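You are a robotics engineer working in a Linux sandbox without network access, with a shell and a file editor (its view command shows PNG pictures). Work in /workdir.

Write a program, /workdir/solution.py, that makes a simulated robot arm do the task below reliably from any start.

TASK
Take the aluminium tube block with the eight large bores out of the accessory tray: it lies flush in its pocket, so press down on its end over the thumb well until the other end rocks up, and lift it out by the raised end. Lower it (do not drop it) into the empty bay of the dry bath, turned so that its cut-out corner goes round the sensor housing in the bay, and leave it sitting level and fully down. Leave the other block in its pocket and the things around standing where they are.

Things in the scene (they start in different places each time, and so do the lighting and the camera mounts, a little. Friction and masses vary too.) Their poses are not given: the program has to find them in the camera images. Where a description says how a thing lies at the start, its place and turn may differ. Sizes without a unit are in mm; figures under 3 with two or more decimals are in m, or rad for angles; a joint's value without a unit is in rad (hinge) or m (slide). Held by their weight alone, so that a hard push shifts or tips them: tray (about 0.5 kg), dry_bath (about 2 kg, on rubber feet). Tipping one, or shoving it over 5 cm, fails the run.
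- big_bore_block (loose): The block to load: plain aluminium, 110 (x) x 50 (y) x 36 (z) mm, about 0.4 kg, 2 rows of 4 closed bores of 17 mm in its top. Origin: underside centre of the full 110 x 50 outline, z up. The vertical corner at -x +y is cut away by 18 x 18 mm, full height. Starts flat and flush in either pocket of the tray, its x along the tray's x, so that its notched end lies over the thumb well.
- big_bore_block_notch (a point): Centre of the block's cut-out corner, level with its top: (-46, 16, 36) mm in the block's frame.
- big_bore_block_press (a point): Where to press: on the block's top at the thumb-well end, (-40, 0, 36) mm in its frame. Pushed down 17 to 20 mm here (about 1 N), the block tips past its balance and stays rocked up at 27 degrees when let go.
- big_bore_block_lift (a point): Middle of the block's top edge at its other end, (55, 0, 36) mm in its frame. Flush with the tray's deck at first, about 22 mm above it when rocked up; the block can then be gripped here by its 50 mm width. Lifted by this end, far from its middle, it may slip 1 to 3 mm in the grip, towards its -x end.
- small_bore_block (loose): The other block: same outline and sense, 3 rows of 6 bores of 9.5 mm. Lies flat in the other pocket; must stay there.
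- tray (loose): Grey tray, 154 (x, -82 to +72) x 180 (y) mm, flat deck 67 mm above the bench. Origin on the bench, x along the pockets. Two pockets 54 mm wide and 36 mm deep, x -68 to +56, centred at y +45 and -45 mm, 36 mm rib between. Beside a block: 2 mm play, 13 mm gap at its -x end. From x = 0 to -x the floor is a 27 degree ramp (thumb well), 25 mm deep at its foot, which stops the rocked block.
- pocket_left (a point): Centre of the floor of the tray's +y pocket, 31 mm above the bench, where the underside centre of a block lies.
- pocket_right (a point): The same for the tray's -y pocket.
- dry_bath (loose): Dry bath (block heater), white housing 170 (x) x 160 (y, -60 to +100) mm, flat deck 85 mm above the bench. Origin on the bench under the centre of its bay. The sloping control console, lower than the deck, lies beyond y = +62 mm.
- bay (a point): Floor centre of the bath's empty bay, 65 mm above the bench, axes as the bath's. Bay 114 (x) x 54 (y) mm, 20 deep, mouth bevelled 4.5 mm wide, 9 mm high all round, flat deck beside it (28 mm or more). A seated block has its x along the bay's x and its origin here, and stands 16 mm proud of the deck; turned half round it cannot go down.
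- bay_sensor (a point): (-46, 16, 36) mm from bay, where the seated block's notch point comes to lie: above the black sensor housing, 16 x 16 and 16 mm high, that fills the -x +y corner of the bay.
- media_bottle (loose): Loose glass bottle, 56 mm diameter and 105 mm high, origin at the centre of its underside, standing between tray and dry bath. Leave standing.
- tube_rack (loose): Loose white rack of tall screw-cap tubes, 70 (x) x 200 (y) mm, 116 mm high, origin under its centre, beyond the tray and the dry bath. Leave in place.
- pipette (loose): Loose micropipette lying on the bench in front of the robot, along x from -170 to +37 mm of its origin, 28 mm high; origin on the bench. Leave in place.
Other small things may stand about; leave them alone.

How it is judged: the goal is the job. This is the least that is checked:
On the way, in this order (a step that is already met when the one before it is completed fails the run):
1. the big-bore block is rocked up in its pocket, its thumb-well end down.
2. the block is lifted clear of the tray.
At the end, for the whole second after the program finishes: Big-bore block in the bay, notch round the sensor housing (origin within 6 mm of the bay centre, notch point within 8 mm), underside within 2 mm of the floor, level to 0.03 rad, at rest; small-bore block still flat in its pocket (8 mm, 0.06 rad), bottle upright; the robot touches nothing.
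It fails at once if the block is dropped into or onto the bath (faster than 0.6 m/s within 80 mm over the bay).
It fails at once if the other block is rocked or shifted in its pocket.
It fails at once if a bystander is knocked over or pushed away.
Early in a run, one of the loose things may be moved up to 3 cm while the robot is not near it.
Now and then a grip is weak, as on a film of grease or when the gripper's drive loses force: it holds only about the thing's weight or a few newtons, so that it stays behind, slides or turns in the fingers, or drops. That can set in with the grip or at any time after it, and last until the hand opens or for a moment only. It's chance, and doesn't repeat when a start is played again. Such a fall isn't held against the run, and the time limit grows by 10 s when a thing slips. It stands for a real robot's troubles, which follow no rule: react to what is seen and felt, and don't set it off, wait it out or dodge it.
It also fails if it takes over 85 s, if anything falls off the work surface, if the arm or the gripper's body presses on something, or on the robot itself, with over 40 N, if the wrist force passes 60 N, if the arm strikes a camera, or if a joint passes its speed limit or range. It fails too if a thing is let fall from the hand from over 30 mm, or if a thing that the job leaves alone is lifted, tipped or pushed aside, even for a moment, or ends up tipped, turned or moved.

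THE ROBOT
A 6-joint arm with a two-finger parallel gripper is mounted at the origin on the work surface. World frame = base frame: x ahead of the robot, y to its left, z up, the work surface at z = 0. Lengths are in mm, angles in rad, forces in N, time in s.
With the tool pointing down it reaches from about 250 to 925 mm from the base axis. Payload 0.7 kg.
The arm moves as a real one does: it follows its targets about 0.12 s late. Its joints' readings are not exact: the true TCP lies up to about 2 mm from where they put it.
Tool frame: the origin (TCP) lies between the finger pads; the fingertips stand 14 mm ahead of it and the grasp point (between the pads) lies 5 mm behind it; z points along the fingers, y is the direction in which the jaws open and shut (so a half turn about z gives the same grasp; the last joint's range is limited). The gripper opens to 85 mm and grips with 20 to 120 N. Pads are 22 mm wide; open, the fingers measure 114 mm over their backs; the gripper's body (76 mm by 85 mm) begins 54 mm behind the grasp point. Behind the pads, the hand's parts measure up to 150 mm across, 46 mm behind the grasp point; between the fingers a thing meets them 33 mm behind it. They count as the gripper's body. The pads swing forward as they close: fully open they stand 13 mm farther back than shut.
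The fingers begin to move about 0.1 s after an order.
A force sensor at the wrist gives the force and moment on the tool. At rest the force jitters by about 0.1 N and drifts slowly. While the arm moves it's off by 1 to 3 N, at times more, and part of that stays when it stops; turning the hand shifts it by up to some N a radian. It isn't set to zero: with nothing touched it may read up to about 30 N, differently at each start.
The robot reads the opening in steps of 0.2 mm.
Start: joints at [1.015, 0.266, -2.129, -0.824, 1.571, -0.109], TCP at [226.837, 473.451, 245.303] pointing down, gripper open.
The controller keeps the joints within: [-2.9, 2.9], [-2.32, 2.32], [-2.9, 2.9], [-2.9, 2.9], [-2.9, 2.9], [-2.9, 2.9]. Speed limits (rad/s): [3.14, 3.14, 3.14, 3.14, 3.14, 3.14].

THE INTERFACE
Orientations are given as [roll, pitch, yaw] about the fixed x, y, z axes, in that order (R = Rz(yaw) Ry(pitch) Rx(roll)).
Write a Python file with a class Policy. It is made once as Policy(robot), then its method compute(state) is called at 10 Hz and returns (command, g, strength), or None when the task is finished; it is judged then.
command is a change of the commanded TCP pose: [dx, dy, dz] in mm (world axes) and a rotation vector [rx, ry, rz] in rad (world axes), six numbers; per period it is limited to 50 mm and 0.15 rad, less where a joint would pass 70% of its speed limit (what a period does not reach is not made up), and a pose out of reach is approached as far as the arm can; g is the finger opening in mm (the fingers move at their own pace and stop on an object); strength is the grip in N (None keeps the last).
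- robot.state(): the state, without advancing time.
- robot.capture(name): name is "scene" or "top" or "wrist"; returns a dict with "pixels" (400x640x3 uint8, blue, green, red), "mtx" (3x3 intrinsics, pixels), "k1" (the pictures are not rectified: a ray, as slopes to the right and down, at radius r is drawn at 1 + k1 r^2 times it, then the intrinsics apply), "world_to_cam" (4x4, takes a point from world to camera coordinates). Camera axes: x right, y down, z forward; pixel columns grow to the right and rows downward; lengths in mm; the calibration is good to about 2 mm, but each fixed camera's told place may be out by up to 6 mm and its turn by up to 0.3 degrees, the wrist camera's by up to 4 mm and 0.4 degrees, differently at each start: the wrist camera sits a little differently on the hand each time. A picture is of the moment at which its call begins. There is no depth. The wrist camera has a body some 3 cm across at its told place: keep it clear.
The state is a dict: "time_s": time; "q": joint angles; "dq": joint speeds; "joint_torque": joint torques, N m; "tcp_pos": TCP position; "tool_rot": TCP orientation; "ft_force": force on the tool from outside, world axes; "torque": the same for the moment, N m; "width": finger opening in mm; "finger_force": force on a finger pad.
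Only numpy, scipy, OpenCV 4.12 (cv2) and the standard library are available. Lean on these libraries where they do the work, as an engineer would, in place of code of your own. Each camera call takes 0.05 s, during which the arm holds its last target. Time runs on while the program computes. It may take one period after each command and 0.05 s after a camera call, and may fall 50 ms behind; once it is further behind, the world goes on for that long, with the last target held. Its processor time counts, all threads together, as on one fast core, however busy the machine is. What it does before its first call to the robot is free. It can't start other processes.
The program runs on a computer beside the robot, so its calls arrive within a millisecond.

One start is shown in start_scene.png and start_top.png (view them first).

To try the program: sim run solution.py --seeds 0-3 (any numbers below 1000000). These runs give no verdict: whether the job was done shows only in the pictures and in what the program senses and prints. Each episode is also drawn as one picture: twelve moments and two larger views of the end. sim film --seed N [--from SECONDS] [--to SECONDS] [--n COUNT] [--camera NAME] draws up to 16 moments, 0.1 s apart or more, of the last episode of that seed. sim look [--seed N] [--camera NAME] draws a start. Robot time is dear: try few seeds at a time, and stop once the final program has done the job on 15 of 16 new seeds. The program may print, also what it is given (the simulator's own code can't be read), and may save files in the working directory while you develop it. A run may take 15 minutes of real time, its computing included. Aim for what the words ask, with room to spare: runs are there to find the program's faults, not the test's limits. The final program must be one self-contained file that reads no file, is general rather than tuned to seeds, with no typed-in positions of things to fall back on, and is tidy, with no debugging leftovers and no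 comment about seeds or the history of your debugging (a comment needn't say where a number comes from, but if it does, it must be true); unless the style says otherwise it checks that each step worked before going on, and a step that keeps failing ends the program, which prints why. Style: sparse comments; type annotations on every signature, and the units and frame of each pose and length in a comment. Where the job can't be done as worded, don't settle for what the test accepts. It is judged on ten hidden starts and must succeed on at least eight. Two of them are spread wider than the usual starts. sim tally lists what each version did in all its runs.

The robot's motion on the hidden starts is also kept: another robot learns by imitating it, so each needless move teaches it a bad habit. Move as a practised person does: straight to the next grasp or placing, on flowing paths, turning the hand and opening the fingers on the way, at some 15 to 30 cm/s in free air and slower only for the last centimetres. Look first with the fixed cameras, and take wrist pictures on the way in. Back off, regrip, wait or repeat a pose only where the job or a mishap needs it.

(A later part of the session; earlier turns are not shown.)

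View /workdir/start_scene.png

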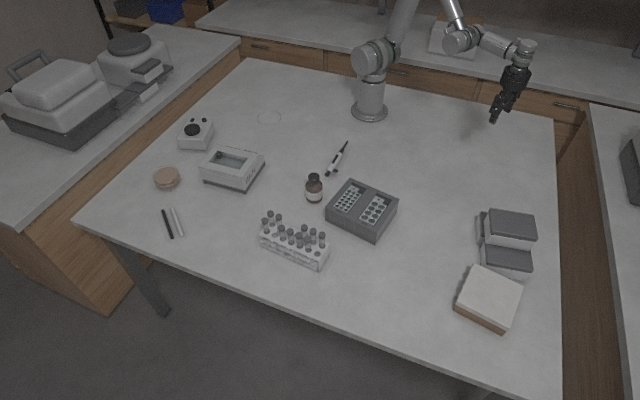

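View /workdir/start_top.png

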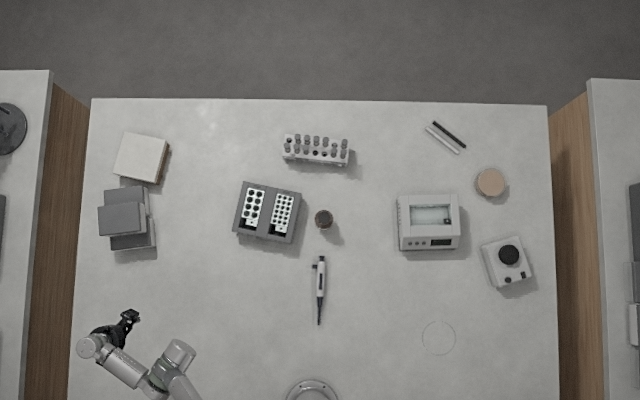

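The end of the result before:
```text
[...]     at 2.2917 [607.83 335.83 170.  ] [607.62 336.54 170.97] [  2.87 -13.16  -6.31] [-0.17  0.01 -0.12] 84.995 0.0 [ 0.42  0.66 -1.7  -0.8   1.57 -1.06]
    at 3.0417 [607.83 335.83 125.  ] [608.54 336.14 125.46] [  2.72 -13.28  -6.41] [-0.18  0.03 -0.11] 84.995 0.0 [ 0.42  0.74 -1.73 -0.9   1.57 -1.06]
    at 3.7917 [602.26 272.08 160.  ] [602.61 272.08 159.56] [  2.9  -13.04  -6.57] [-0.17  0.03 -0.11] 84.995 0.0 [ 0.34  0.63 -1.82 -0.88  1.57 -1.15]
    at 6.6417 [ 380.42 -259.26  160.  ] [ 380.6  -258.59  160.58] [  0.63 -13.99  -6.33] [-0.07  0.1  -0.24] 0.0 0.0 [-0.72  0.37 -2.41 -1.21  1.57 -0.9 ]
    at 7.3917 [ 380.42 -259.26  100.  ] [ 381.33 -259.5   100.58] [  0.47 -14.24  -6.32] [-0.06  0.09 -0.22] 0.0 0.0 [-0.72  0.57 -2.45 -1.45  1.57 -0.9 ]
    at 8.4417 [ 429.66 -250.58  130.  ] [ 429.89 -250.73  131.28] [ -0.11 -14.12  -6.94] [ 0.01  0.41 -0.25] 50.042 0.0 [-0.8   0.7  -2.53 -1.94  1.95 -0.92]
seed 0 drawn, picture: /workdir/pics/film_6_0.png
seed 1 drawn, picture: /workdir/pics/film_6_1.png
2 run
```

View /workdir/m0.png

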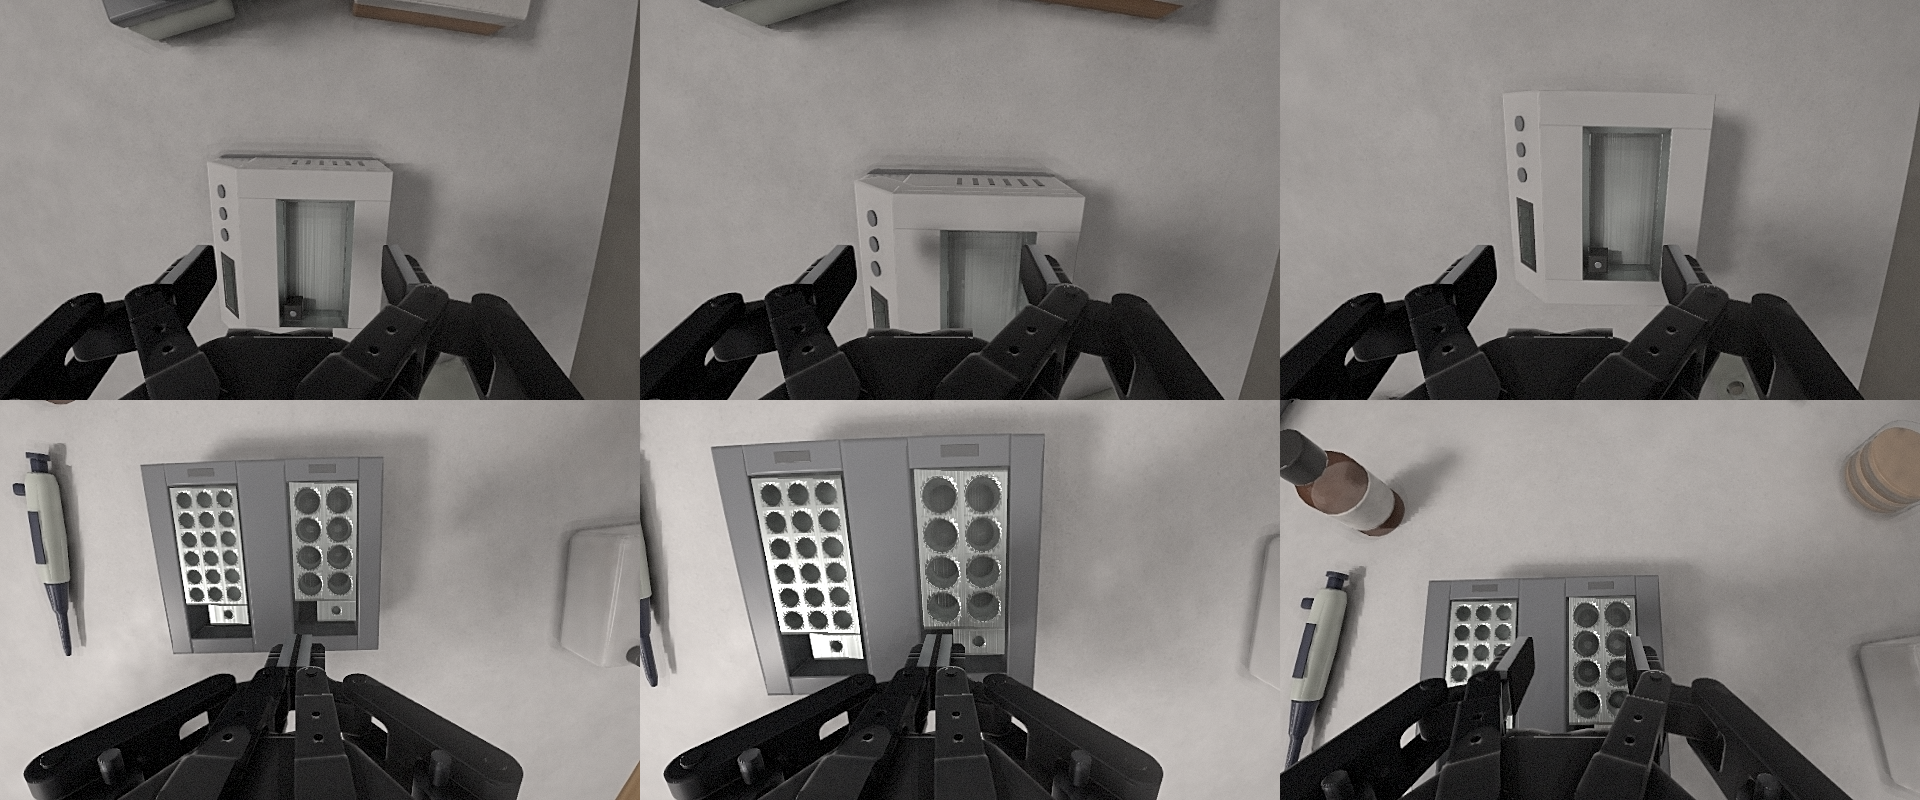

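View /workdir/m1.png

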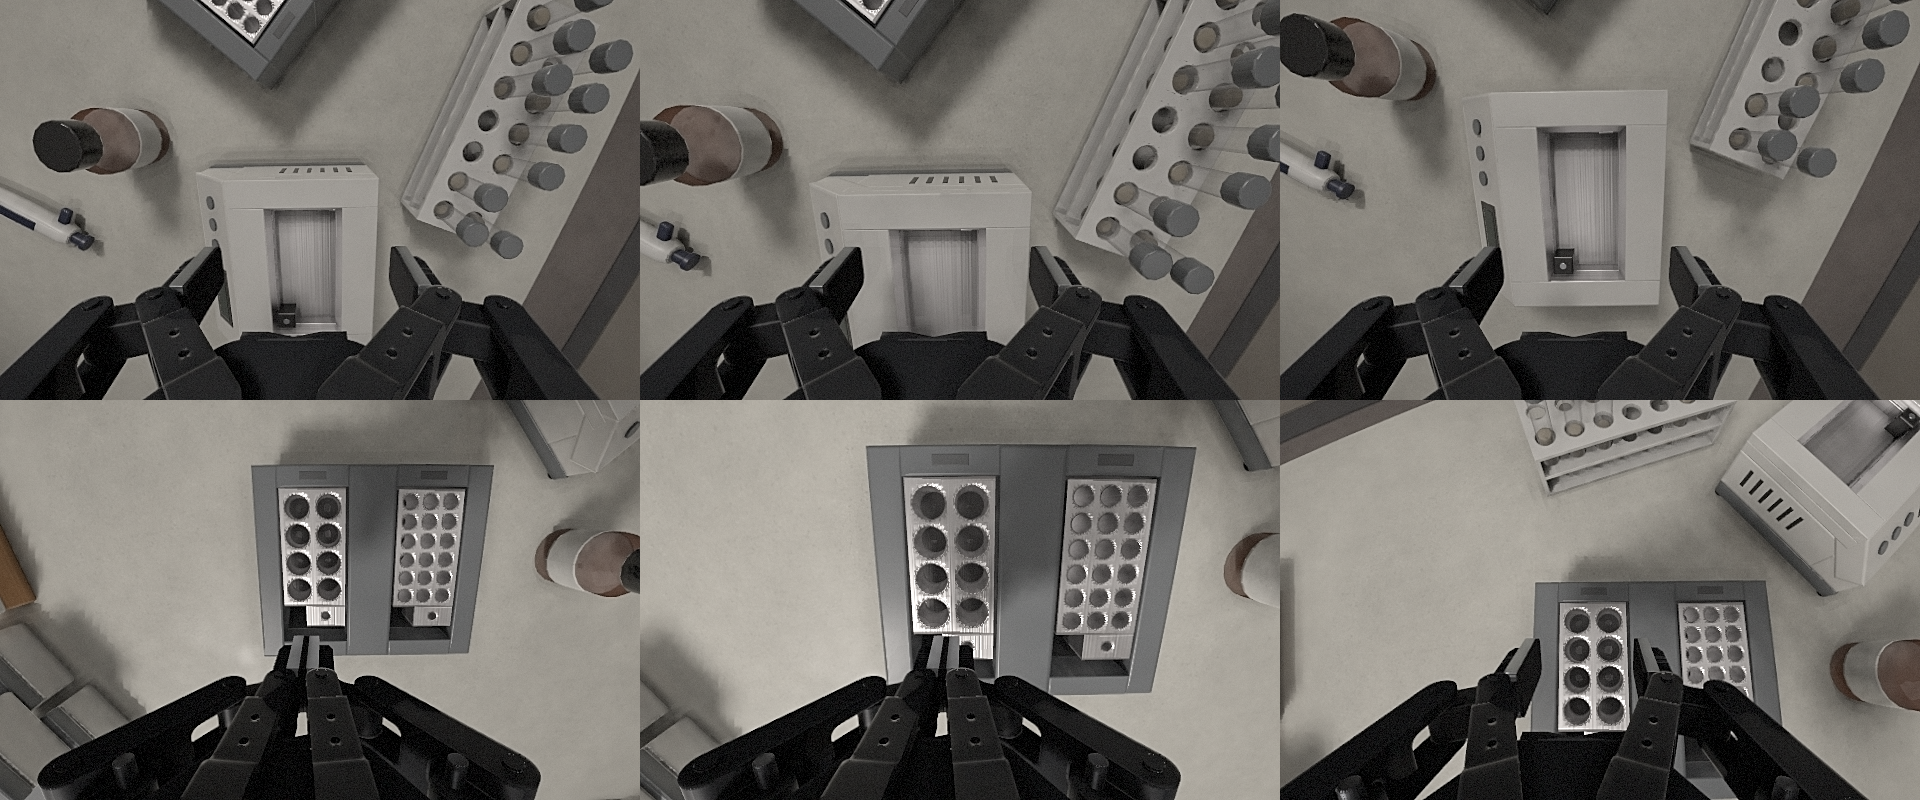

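```bash
cd /workdir; cat > dev/v1.py <<'E'
import pickle,glob,cv2,numpy as np
from v0 import project
rows=[];fing=[]
for k,f in enumerate(sorted(glob.glob('data/p1_*'))):
    log,T,y,B,c=pickle.load(open(f,'rb'));r=[]
    for i,O,z in((2,B,85),(3,T,67),(4,T,67)):
        X,Y=np.meshgrid(110-np.arange(660)/3,110-np.arange(660)/3,indexing='ij')
        P=np.stack([O[1]+X*np.cos(O[3])-Y*np.sin(O[3]),O[2]+X*np.sin(O[3])+Y*np.cos(O[3]),0*X+z],-1)
        im=cv2.remap(log[i][1]['pixels'],project(log[i][1],P).astype(np.float32),None,cv2.INTER_CUBIC)
        cv2.drawMarker(im,(330,330),(0,0,255));r.append(im)
    rows.append(np.hstack(r))
    fing.append(np.hstack([cv2.resize((255*(log[i][1]['pixels'][215:345,220:380]/255)**.55).astype(np.uint8),None,fx=6,fy=6,interpolation=cv2.INTER_CUBIC) for i in(3,5)]))
cv2.imwrite('m0.png',np.vstack(rows));cv2.imwrite('m1.png',np.vstack(fing))
E
python3 dev/v1.py
```

View /workdir/m0.png

View /workdir/m1.png

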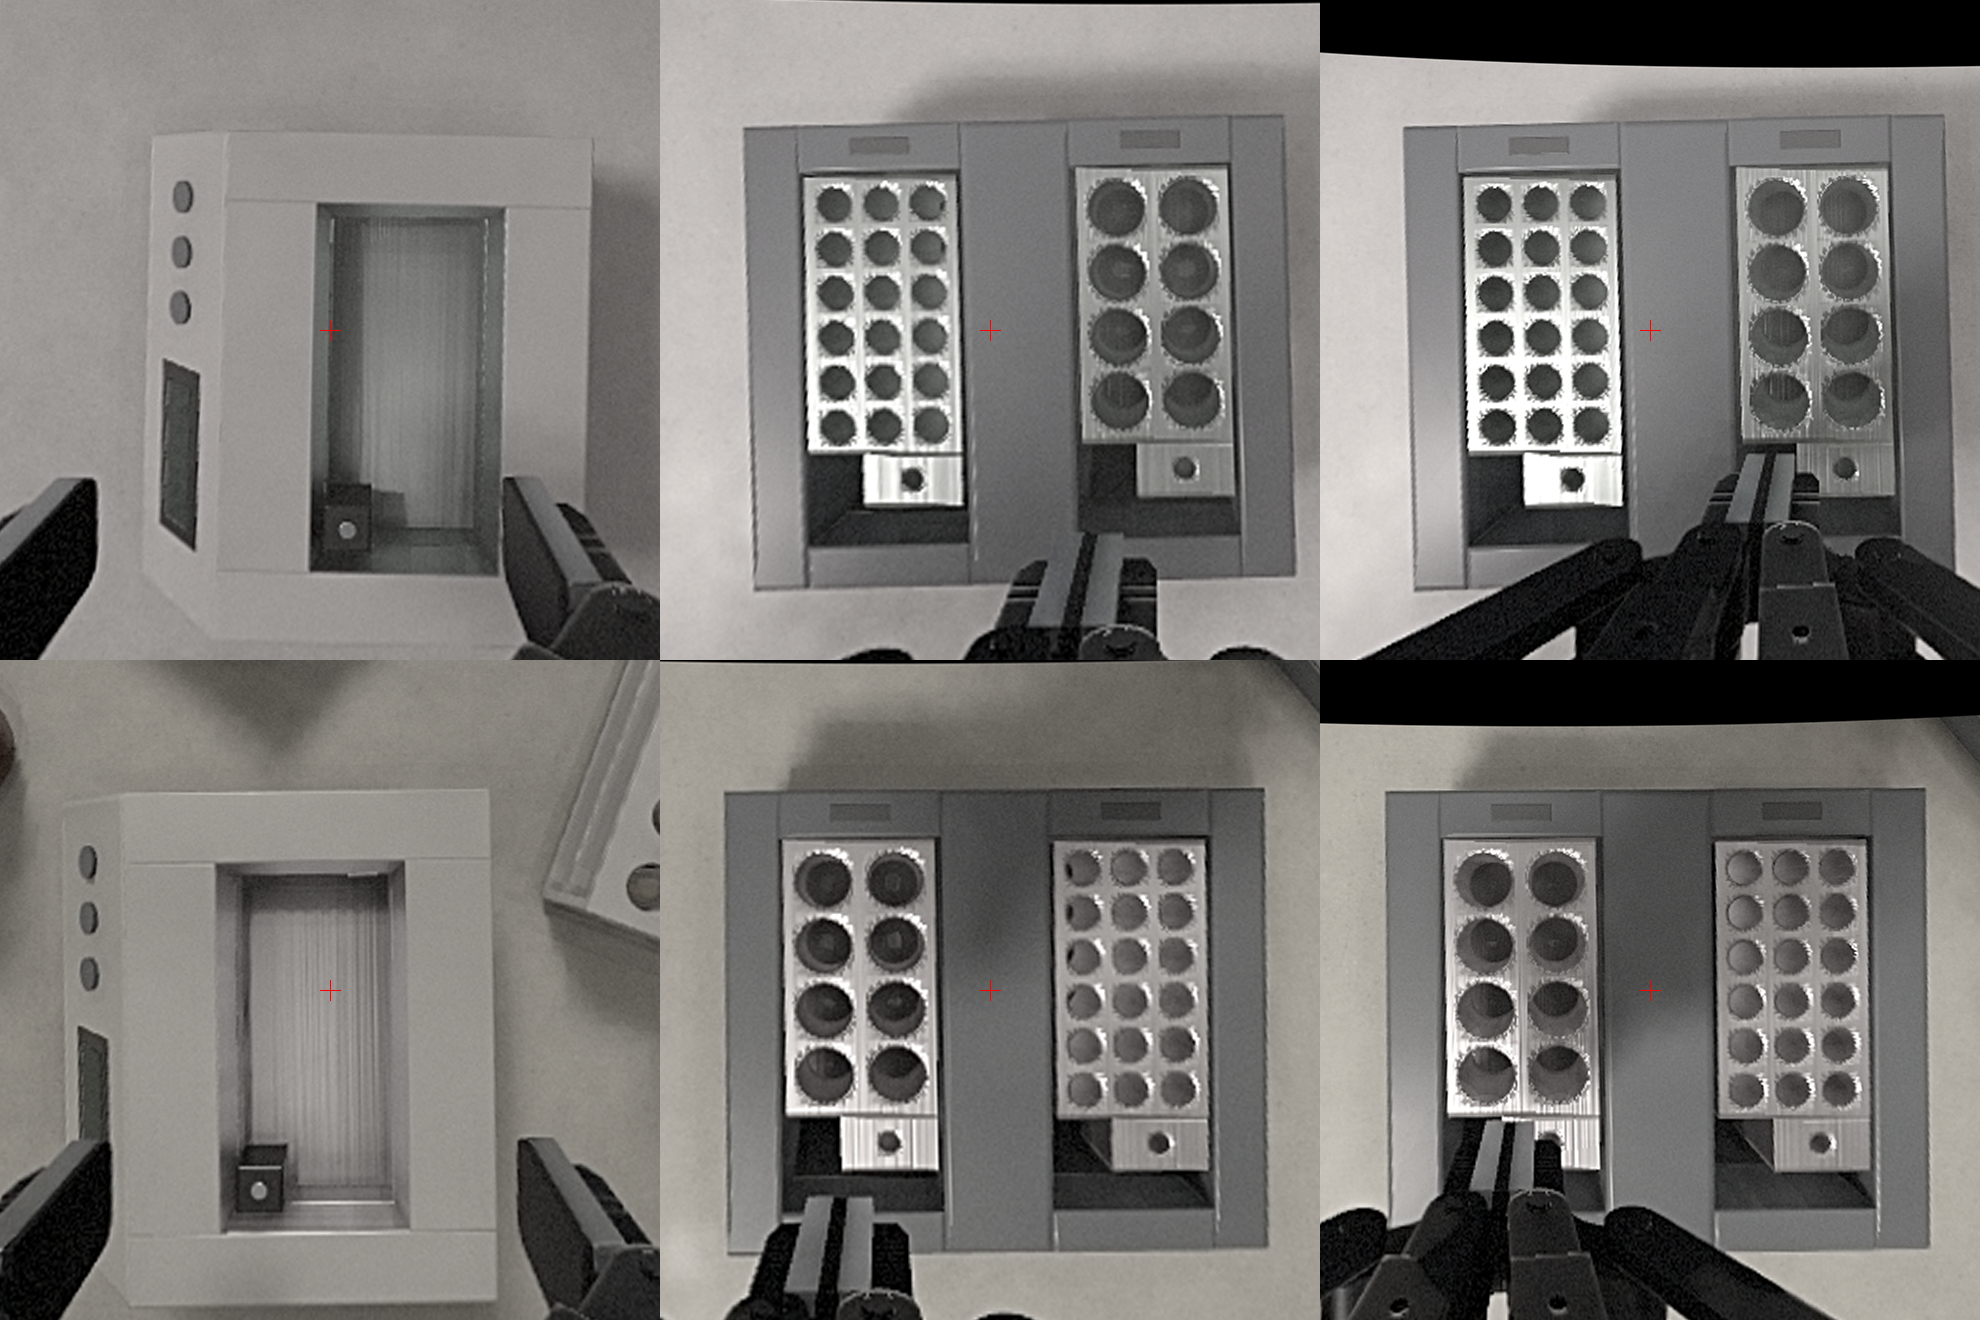

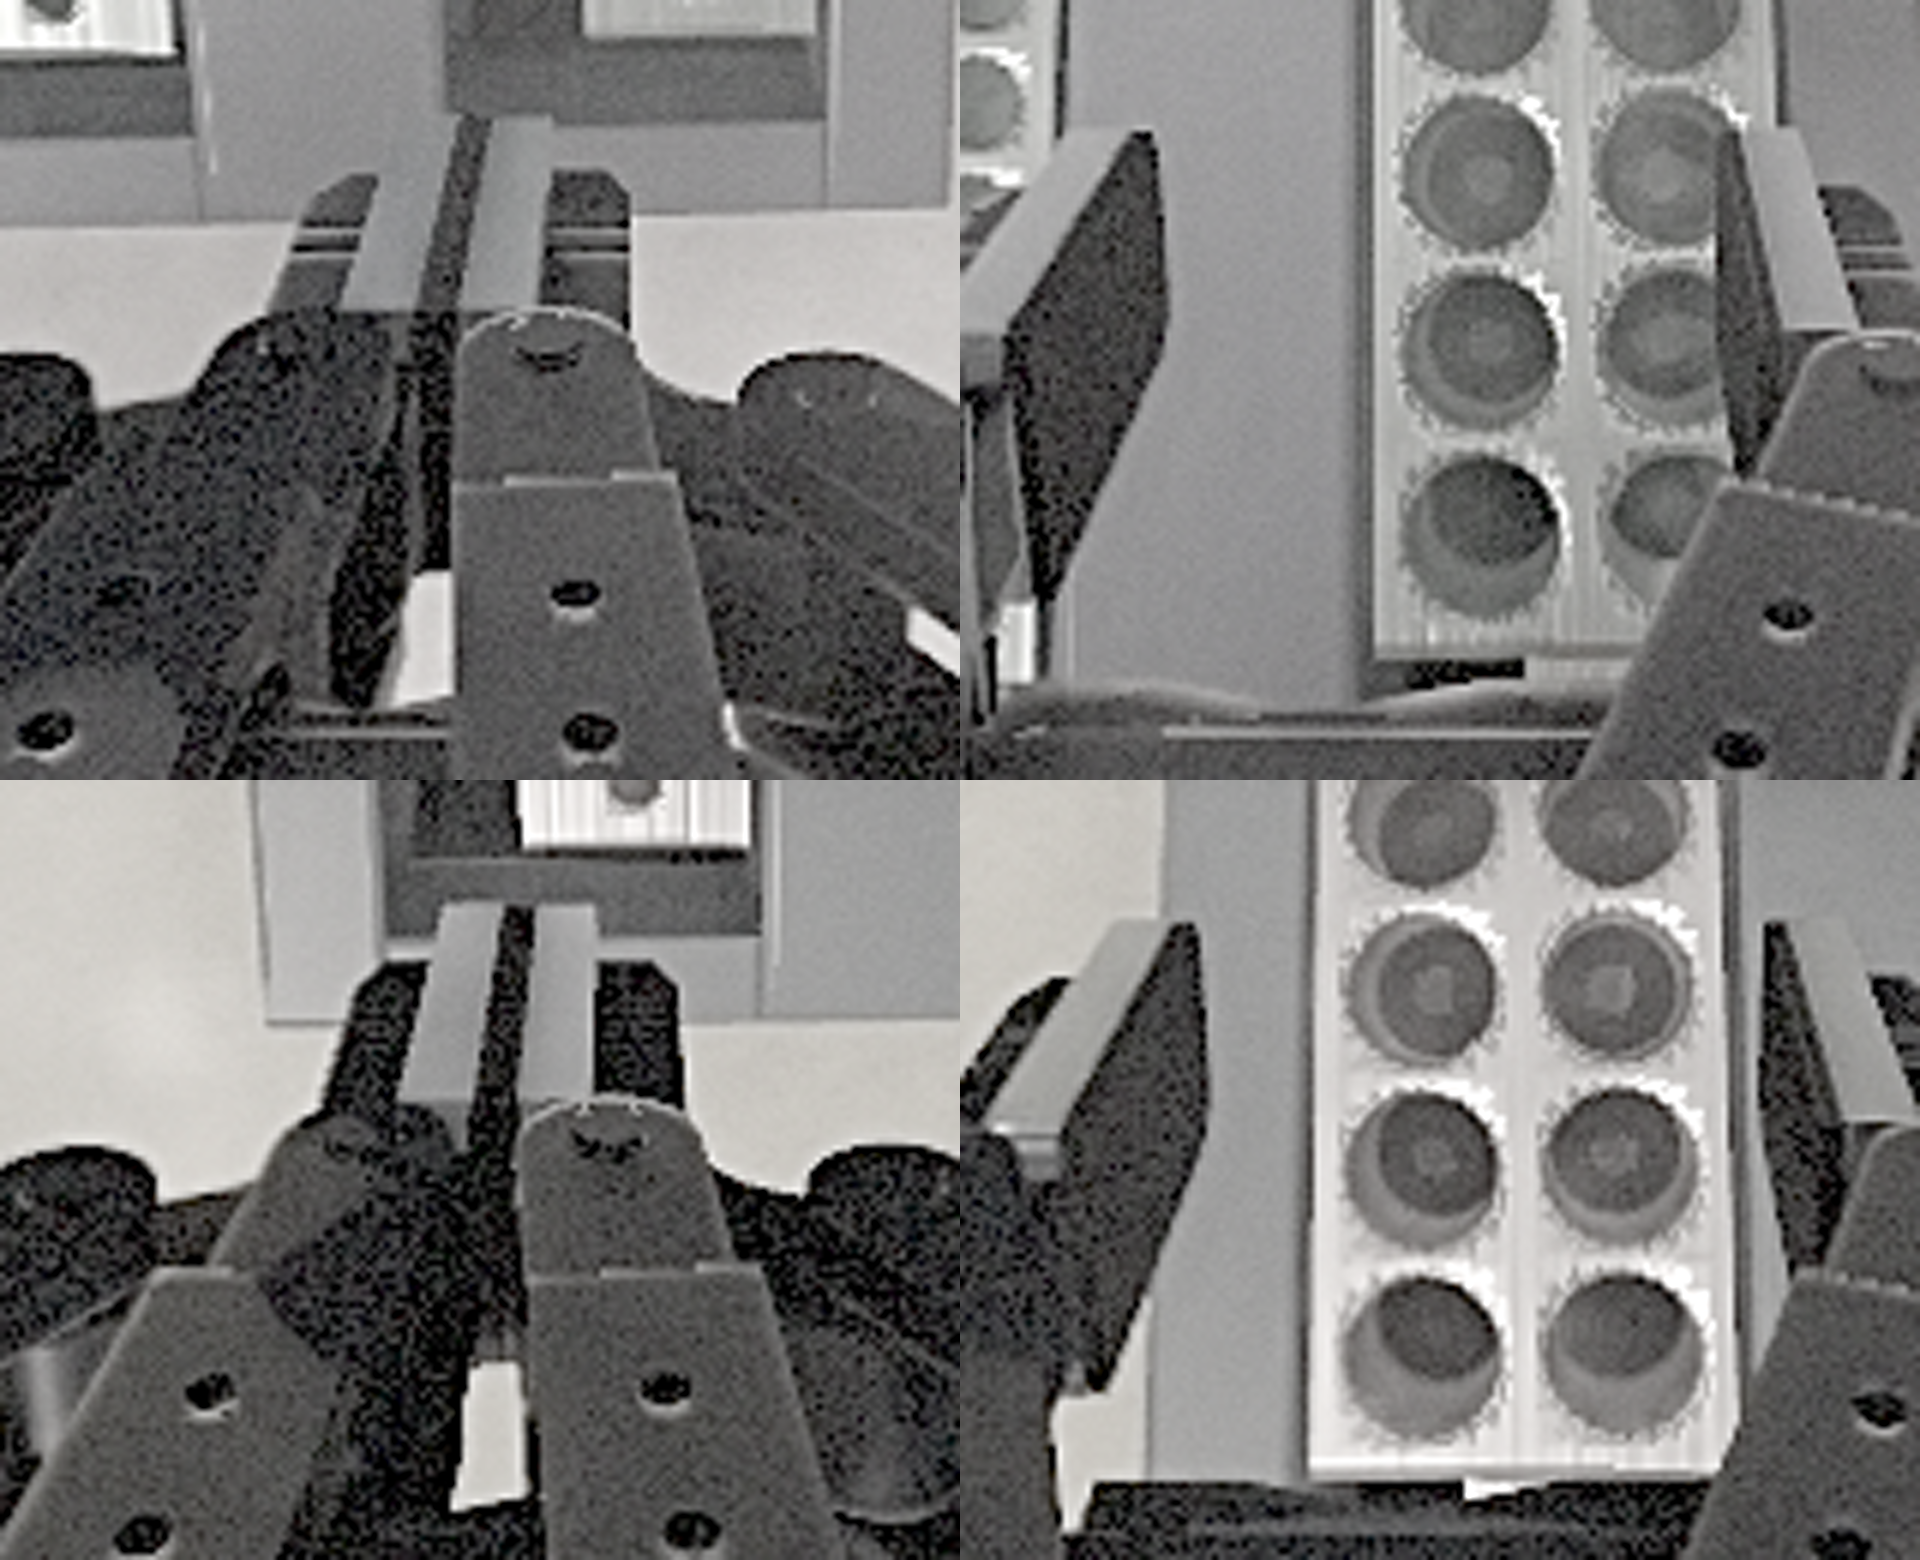

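```bash
cd /workdir; mkdir -p looks; for s in $(seq 0 39); do for c in top wrist; do f=$(sim look --seed $s --camera $c | awk '{print $2}'); cp $f looks/${c}_$s.png; done; done
cat > dev/v2.py <<'E'
import pickle,glob,cv2,numpy as np
from probe1 import *
np.set_printoptions(precision=2,suppress=True)
c=pickle.load(open(sorted(glob.glob('data/start*'))[0],'rb'))['top']
I=[]
for s in range(40):
    c['pixels']=cv2.imread(f'looks/top_{s}.png');I.append(c['pixels'][100:340,150:490])
    L,R,B=[find(c,k,z) for k,z in(('L',67),('R',67),('bath',80))]
    print(s,np.array(max(L,R)),round(min(L,R)[0],2),np.array(B),'r %.0f q6 %.2f'%(np.hypot(*max(L,R)[1:3]),np.arctan2(B[2]+40,B[1])-.1-B[3]))
cv2.imwrite('m.png',np.vstack([np.hstack(I[k:k+6]) for k in range(8,38,6)]))
E
python3 dev/v2.py
```

View /workdir/m.png

View /workdir/pics/film_6_1.png

```text
0 [  0.65 560.   180.    -0.44] 0.46 [  0.71 660.   -68.     1.83] r 588 q6 -1.97
1 [   0.8   412.   -208.      0.17] 0.6 [  0.61 604.   292.     1.48] r 462 q6 -1.08
2 [  0.69 532.   248.     0.  ] 0.46 [   0.7   628.   -152.      1.05] r 587 q6 -1.32
3 [   0.55  576.   -184.     -0.09] 0.38 [  0.64 612.   220.     1.13] r 605 q6 -0.83
4 [  0.7  564.   152.    -0.26] 0.56 [   0.63  592.   -308.      1.13] r 584 q6 -1.66
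5 [   0.77  436.   -256.      0.  ] 0.55 [  0.66 528.   172.     1.05] r 506 q6 -0.77
6 [  0.84 528.   240.     0.26] 0.65 [  0.7 512.  -96.    1.4] r 580 q6 -1.61
7 [   0.73  460.   -100.     -0.09] 0.54 [  0.67 604.   172.     1.92] r 471 q6 -1.68
8 [  0.69 528.   340.     0.52] 0.5 [  0.67 456.   -92.     1.4 ] r 628 q6 -1.61
9 [   0.66  600.   -200.     -0.09] 0.51 [  0.72 640.   112.     2.09] r 632 q6 -1.96
10 [  0.59 544.   192.    -0.17] 0.38 [   0.59  492.   -304.      1.92] r 577 q6 -2.51
11 [  0.69 500.   324.    -0.52] 0.51 [   0.68  624.   -184.      1.13] r 596 q6 -1.46
12 [   0.62  544.   -244.     -0.44] 0.44 [  0.6  452.   188.     1.13] r 596 q6 -0.77
13 [   0.79  464.   -276.      0.  ] 0.56 [  0.62 588.   148.     1.05] r 540 q6 -0.84
14 [   0.62  484.   -272.     -0.17] 0.45 [  0.67 672.   264.     1.83] r 555 q6 -1.51
15 [  0.74 512.   204.    -0.61] 0.54 [   0.54  488.   -320.      1.4 ] r 551 q6 -2.02
16 [   0.64  632.   -152.      0.26] 0.45 [  0.65 504.   100.     2.01] r 650 q6 -1.84
17 [  0.7  580.   136.    -0.09] 0.48 [   0.73  452.   -196.      1.66] r 596 q6 -2.09
18 [   0.71  512.   -240.     -0.26] 0.5 [  0.67 652.   188.     1.66] r 565 q6 -1.42
19 [   0.76  588.   -176.     -0.17] 0.51 [  0.71 520.   360.     1.66] r 614 q6 -1.10
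20 [   0.62  600.   -308.      0.17] 0.42 [  0.71 564.   288.     2.18] r 674 q6 -1.75
21 [  0.6  564.   228.    -0.52] 0.41 [   0.65  460.   -124.      1.13] r 608 q6 -1.42
22 [   0.59  620.   -136.      0.17] 0.42 [  0.66 432.   120.     2.01] r 635 q6 -1.75
23 [  0.67 640.   224.    -0.26] 0.42 [   0.65  496.   -260.      1.22] r 678 q6 -1.74
24 [   0.66  456.   -304.      0.  ] 0.45 [  0.57 492.   260.     1.05] r 548 q6 -0.60
25 [  0.7  592.    72.    -0.61] 0.48 [   0.51  464.   -224.      1.92] r 596 q6 -2.40
26 [  0.81 480.   232.     0.17] 0.62 [   0.64  608.   -124.      1.13] r 533 q6 -1.37
27 [   0.62  660.   -188.      0.  ] 0.41 [  0.65 552.   312.     1.22] r 686 q6 -0.75
28 [  0.6  600.   156.    -0.17] 0.42 [   0.59  444.   -316.      2.09] r 620 q6 -2.75
29 [  0.64 516.   324.    -0.26] 0.41 [   0.7  488.  -384.     1.4] r 609 q6 -2.11
30 [  0.71 416.   344.     0.09] 0.51 [   0.62  512.   -240.      1.13] r 540 q6 -1.61
31 [   0.67  420.   -236.     -0.09] 0.48 [  0.65 628.   248.     1.22] r 482 q6 -0.89
32 [   0.84  556.   -220.      0.  ] 0.61 [  0.64 568.   248.     1.83] r 598 q6 -1.46
33 [   0.66  564.   -184.      0.09] 0.44 [  0.63 648.   292.     1.66] r 593 q6 -1.28
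34 [  0.72 456.   236.     0.09] 0.51 [   0.62  452.   -184.      2.01] r 513 q6 -2.42
35 [   0.69  492.   -356.     -0.17] 0.49 [  0.69 428.   264.     2.09] r 607 q6 -1.58
36 [  0.6  416.   344.     0.52] 0.41 [   0.57  480.   -272.      2.01] r 540 q6 -2.56
37 [   0.74  576.   -228.     -0.17] 0.56 [  0.63 488.   180.     1.05] r 619 q6 -0.72
38 [  0.62 640.   184.     0.35] 0.43 [   0.58  488.   -248.      1.57] r 666 q6 -2.07
39 [   0.68  536.   -116.     -0.26] 0.46 [  0.58 432.   252.     1.31] r 548 q6 -0.81
```

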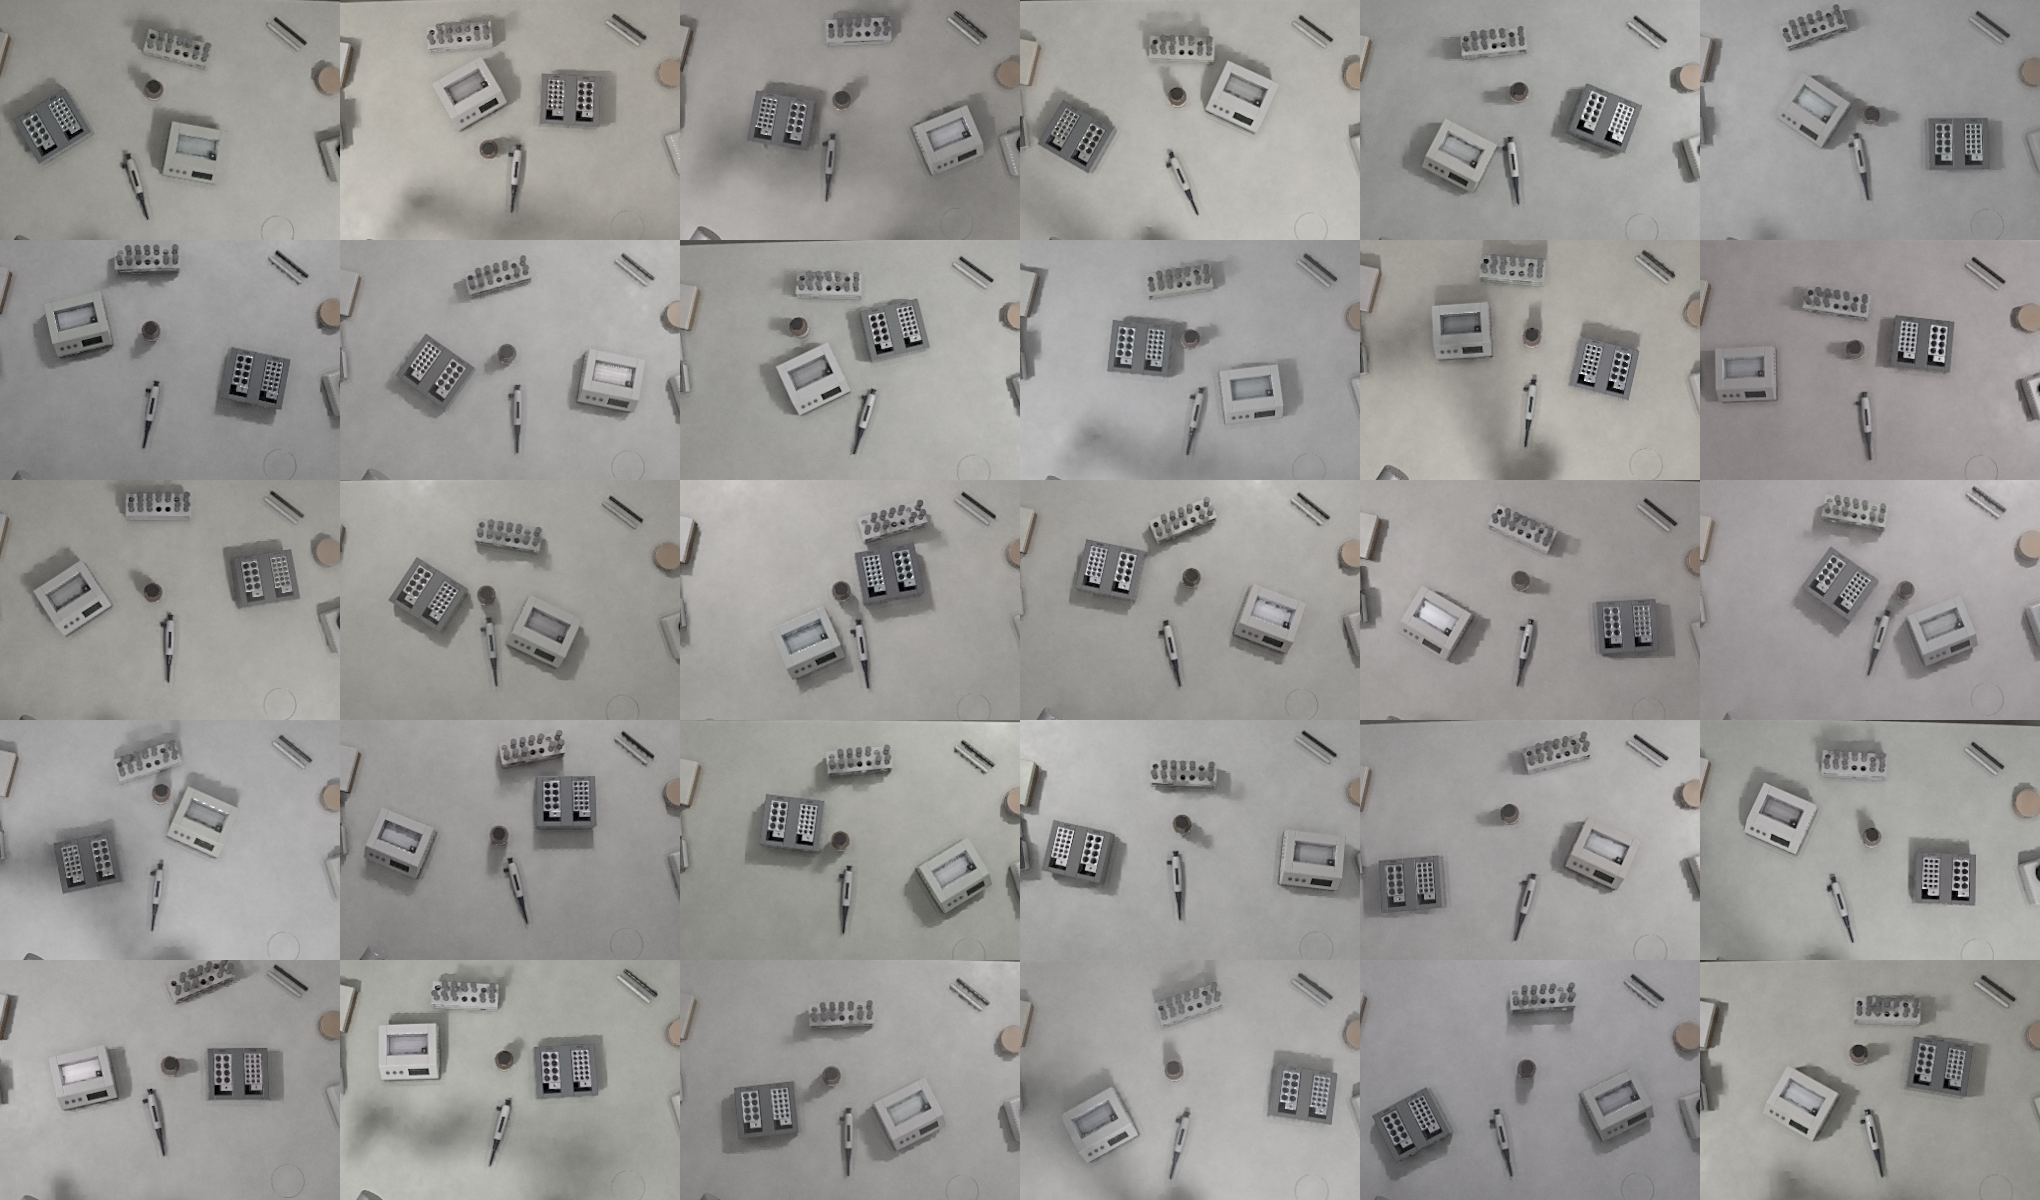

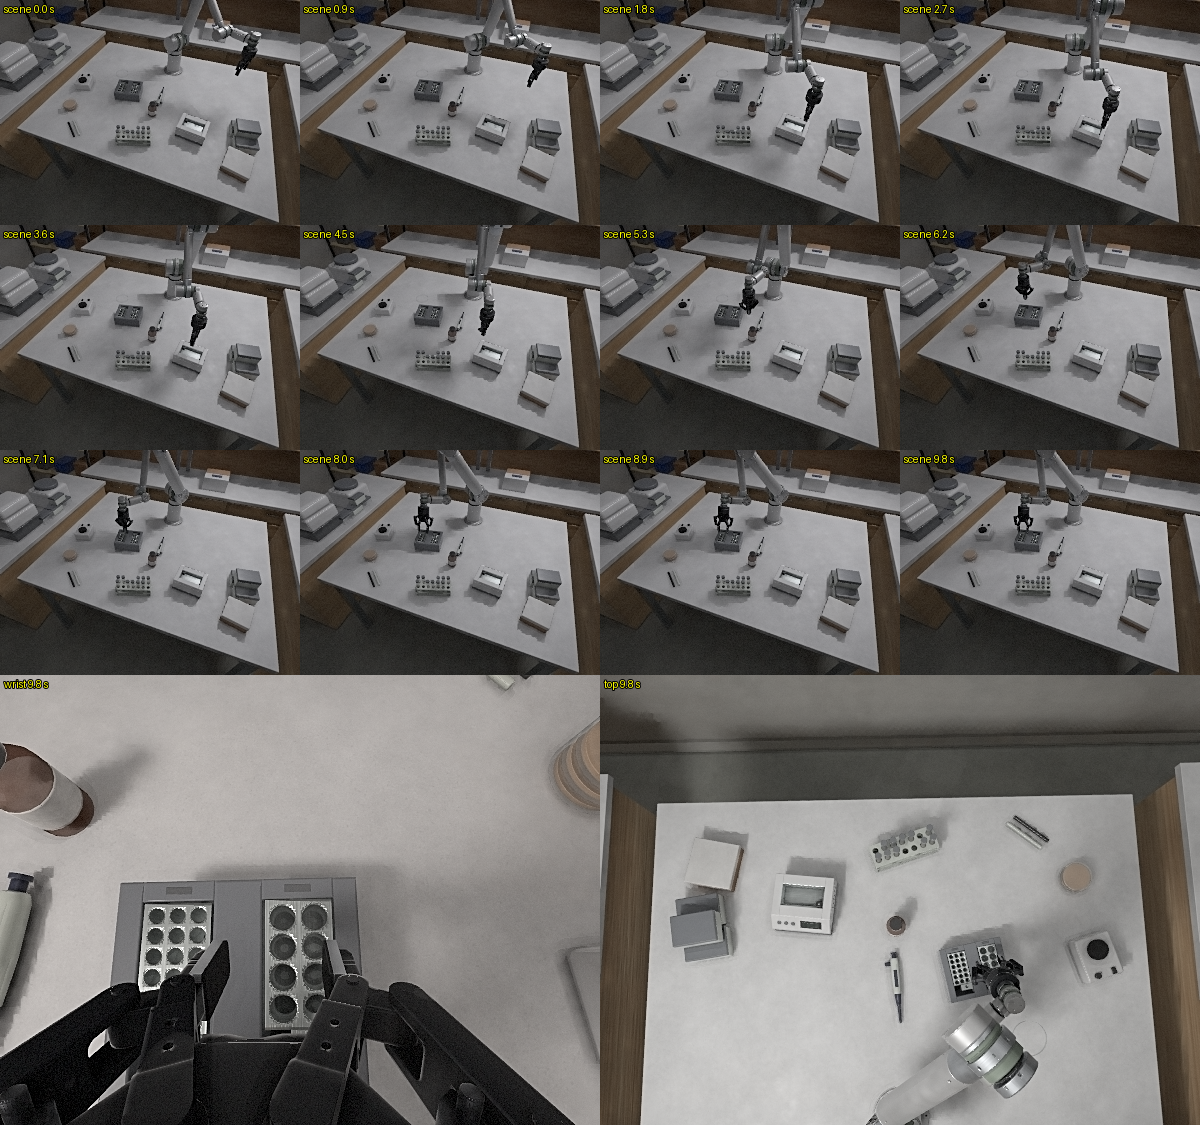

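```bash
cd /workdir; cat > dev/kin.py <<'E'
import pickle,glob,cv2,numpy as np
from scipy.spatial.transform import Rotation as Rot
from scipy.optimize import least_squares
from v0 import project
np.set_printoptions(precision=3,suppress=True)
S=[s for f in glob.glob('data/p1_*') for s,c in pickle.load(open(f,'rb'))[0]]
d=pickle.load(open(glob.glob('data/start*')[0],'rb'));S.append(d['st'])
A=[];b=[]
for s in S:
    q=s['q'];Z=Rot.from_euler('z',q[0]).as_matrix();R=Rot.from_euler('xyz',s['tool_rot']).as_matrix()
    u=lambda a:Z@[np.sin(a),0,np.cos(a)]
    A.append(np.c_[[0,0,1],u(q[1]),u(q[1]-q[2]),u(q[1]-q[2]+q[3]),Z[:,1],R[:,2]]);b.append(s['tcp_pos'])
    M=Rot.from_euler('ZYXZ',[q[0],q[1]-q[2]+q[3]-np.pi/2,np.pi-(q[4]-np.pi/2),q[5]]);M2=Rot.from_euler('ZYXZ',[q[0],q[1]-q[2]+q[3]-np.pi/2,np.pi+(q[4]-np.pi/2),q[5]])
    print((M.inv()*Rot.from_matrix(R)).magnitude(),(M2.inv()*Rot.from_matrix(R)).magnitude())
x,r,*_=np.linalg.lstsq(np.vstack(A),np.hstack(b));print(x,r)
T=np.eye(4);T[:3,:3]=R;T[:3,3]=s['tcp_pos'];c=d['wrist'];c['world_to_cam']=c['world_to_cam']@T;print(np.linalg.inv(c['world_to_cam']))
# mean finger picture: align each finger to the first and average the shifts
I=[cv2.imread(f'looks/wrist_{k}.png',0).astype(np.float32) for k in range(40)];out=[]
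for x0 in(130,365):
    ref=I[0][230:310,x0:x0+110];W=[]
    for im in I:
        _,_,_,l=cv2.minMaxLoc(cv2.matchTemplate(im,ref,cv2.TM_CCOEFF_NORMED))
        W.append(cv2.findTransformECC(ref,im,np.float32([[1,0,l[0]],[0,1,l[1]]]),cv2.MOTION_AFFINE)[1])
    W=np.array([np.r_[w,[[0,0,1]]] for w in W]);m=W.mean(0);print((W@[55,40,1]).std(0),np.ptp(W@[55,40,1],axis=0))
    G=np.array([[1/9,0,x0],[0,1/9,230],[0,0,1]])
    a=np.mean([cv2.warpAffine(im,(w@np.linalg.inv(m)@G)[:2],(990,720),flags=cv2.WARP_INVERSE_MAP|cv2.INTER_CUBIC) for im,w in zip(I,W)],0)
    a=cv2.cvtColor((255*(a.clip(0,255)/255)**.6).astype(np.uint8),cv2.COLOR_GRAY2BGR)
    for P in [(x,y,z) for x in(-11,11) for y in(-50.2,-42.7,42.7,50.2) for z in(1,-18,-36.5)]:
        cv2.circle(a,np.round((project(c,np.array(P))-[x0,230])*9).astype(int),3,(0,0,255),-1)
    out.append(a)
cv2.imwrite('m.png',np.hstack(out))
E
python3 dev/kin.py
```

View /workdir/m.png

```text
Traceback (most recent call last):
  File "/workdir/dev/kin.py", line 13, in <module>
    M=Rot.from_euler('ZYXZ',[q[0],q[1]-q[2]+q[3]-np.pi/2,np.pi-(q[4]-np.pi/2),q[5]]);M2=Rot.from_euler('ZYXZ',[q[0],q[1]-q[2]+q[3]-np.pi/2,np.pi+(q[4]-np.pi/2),q[5]])
  File "scipy/spatial/transform/_rotation.pyx", line 1413, in scipy.spatial.transform._rotation.Rotation.from_euler
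ValueError: Expected axis specification to be a non-empty string of upto 3 characters, got ZYXZ
```

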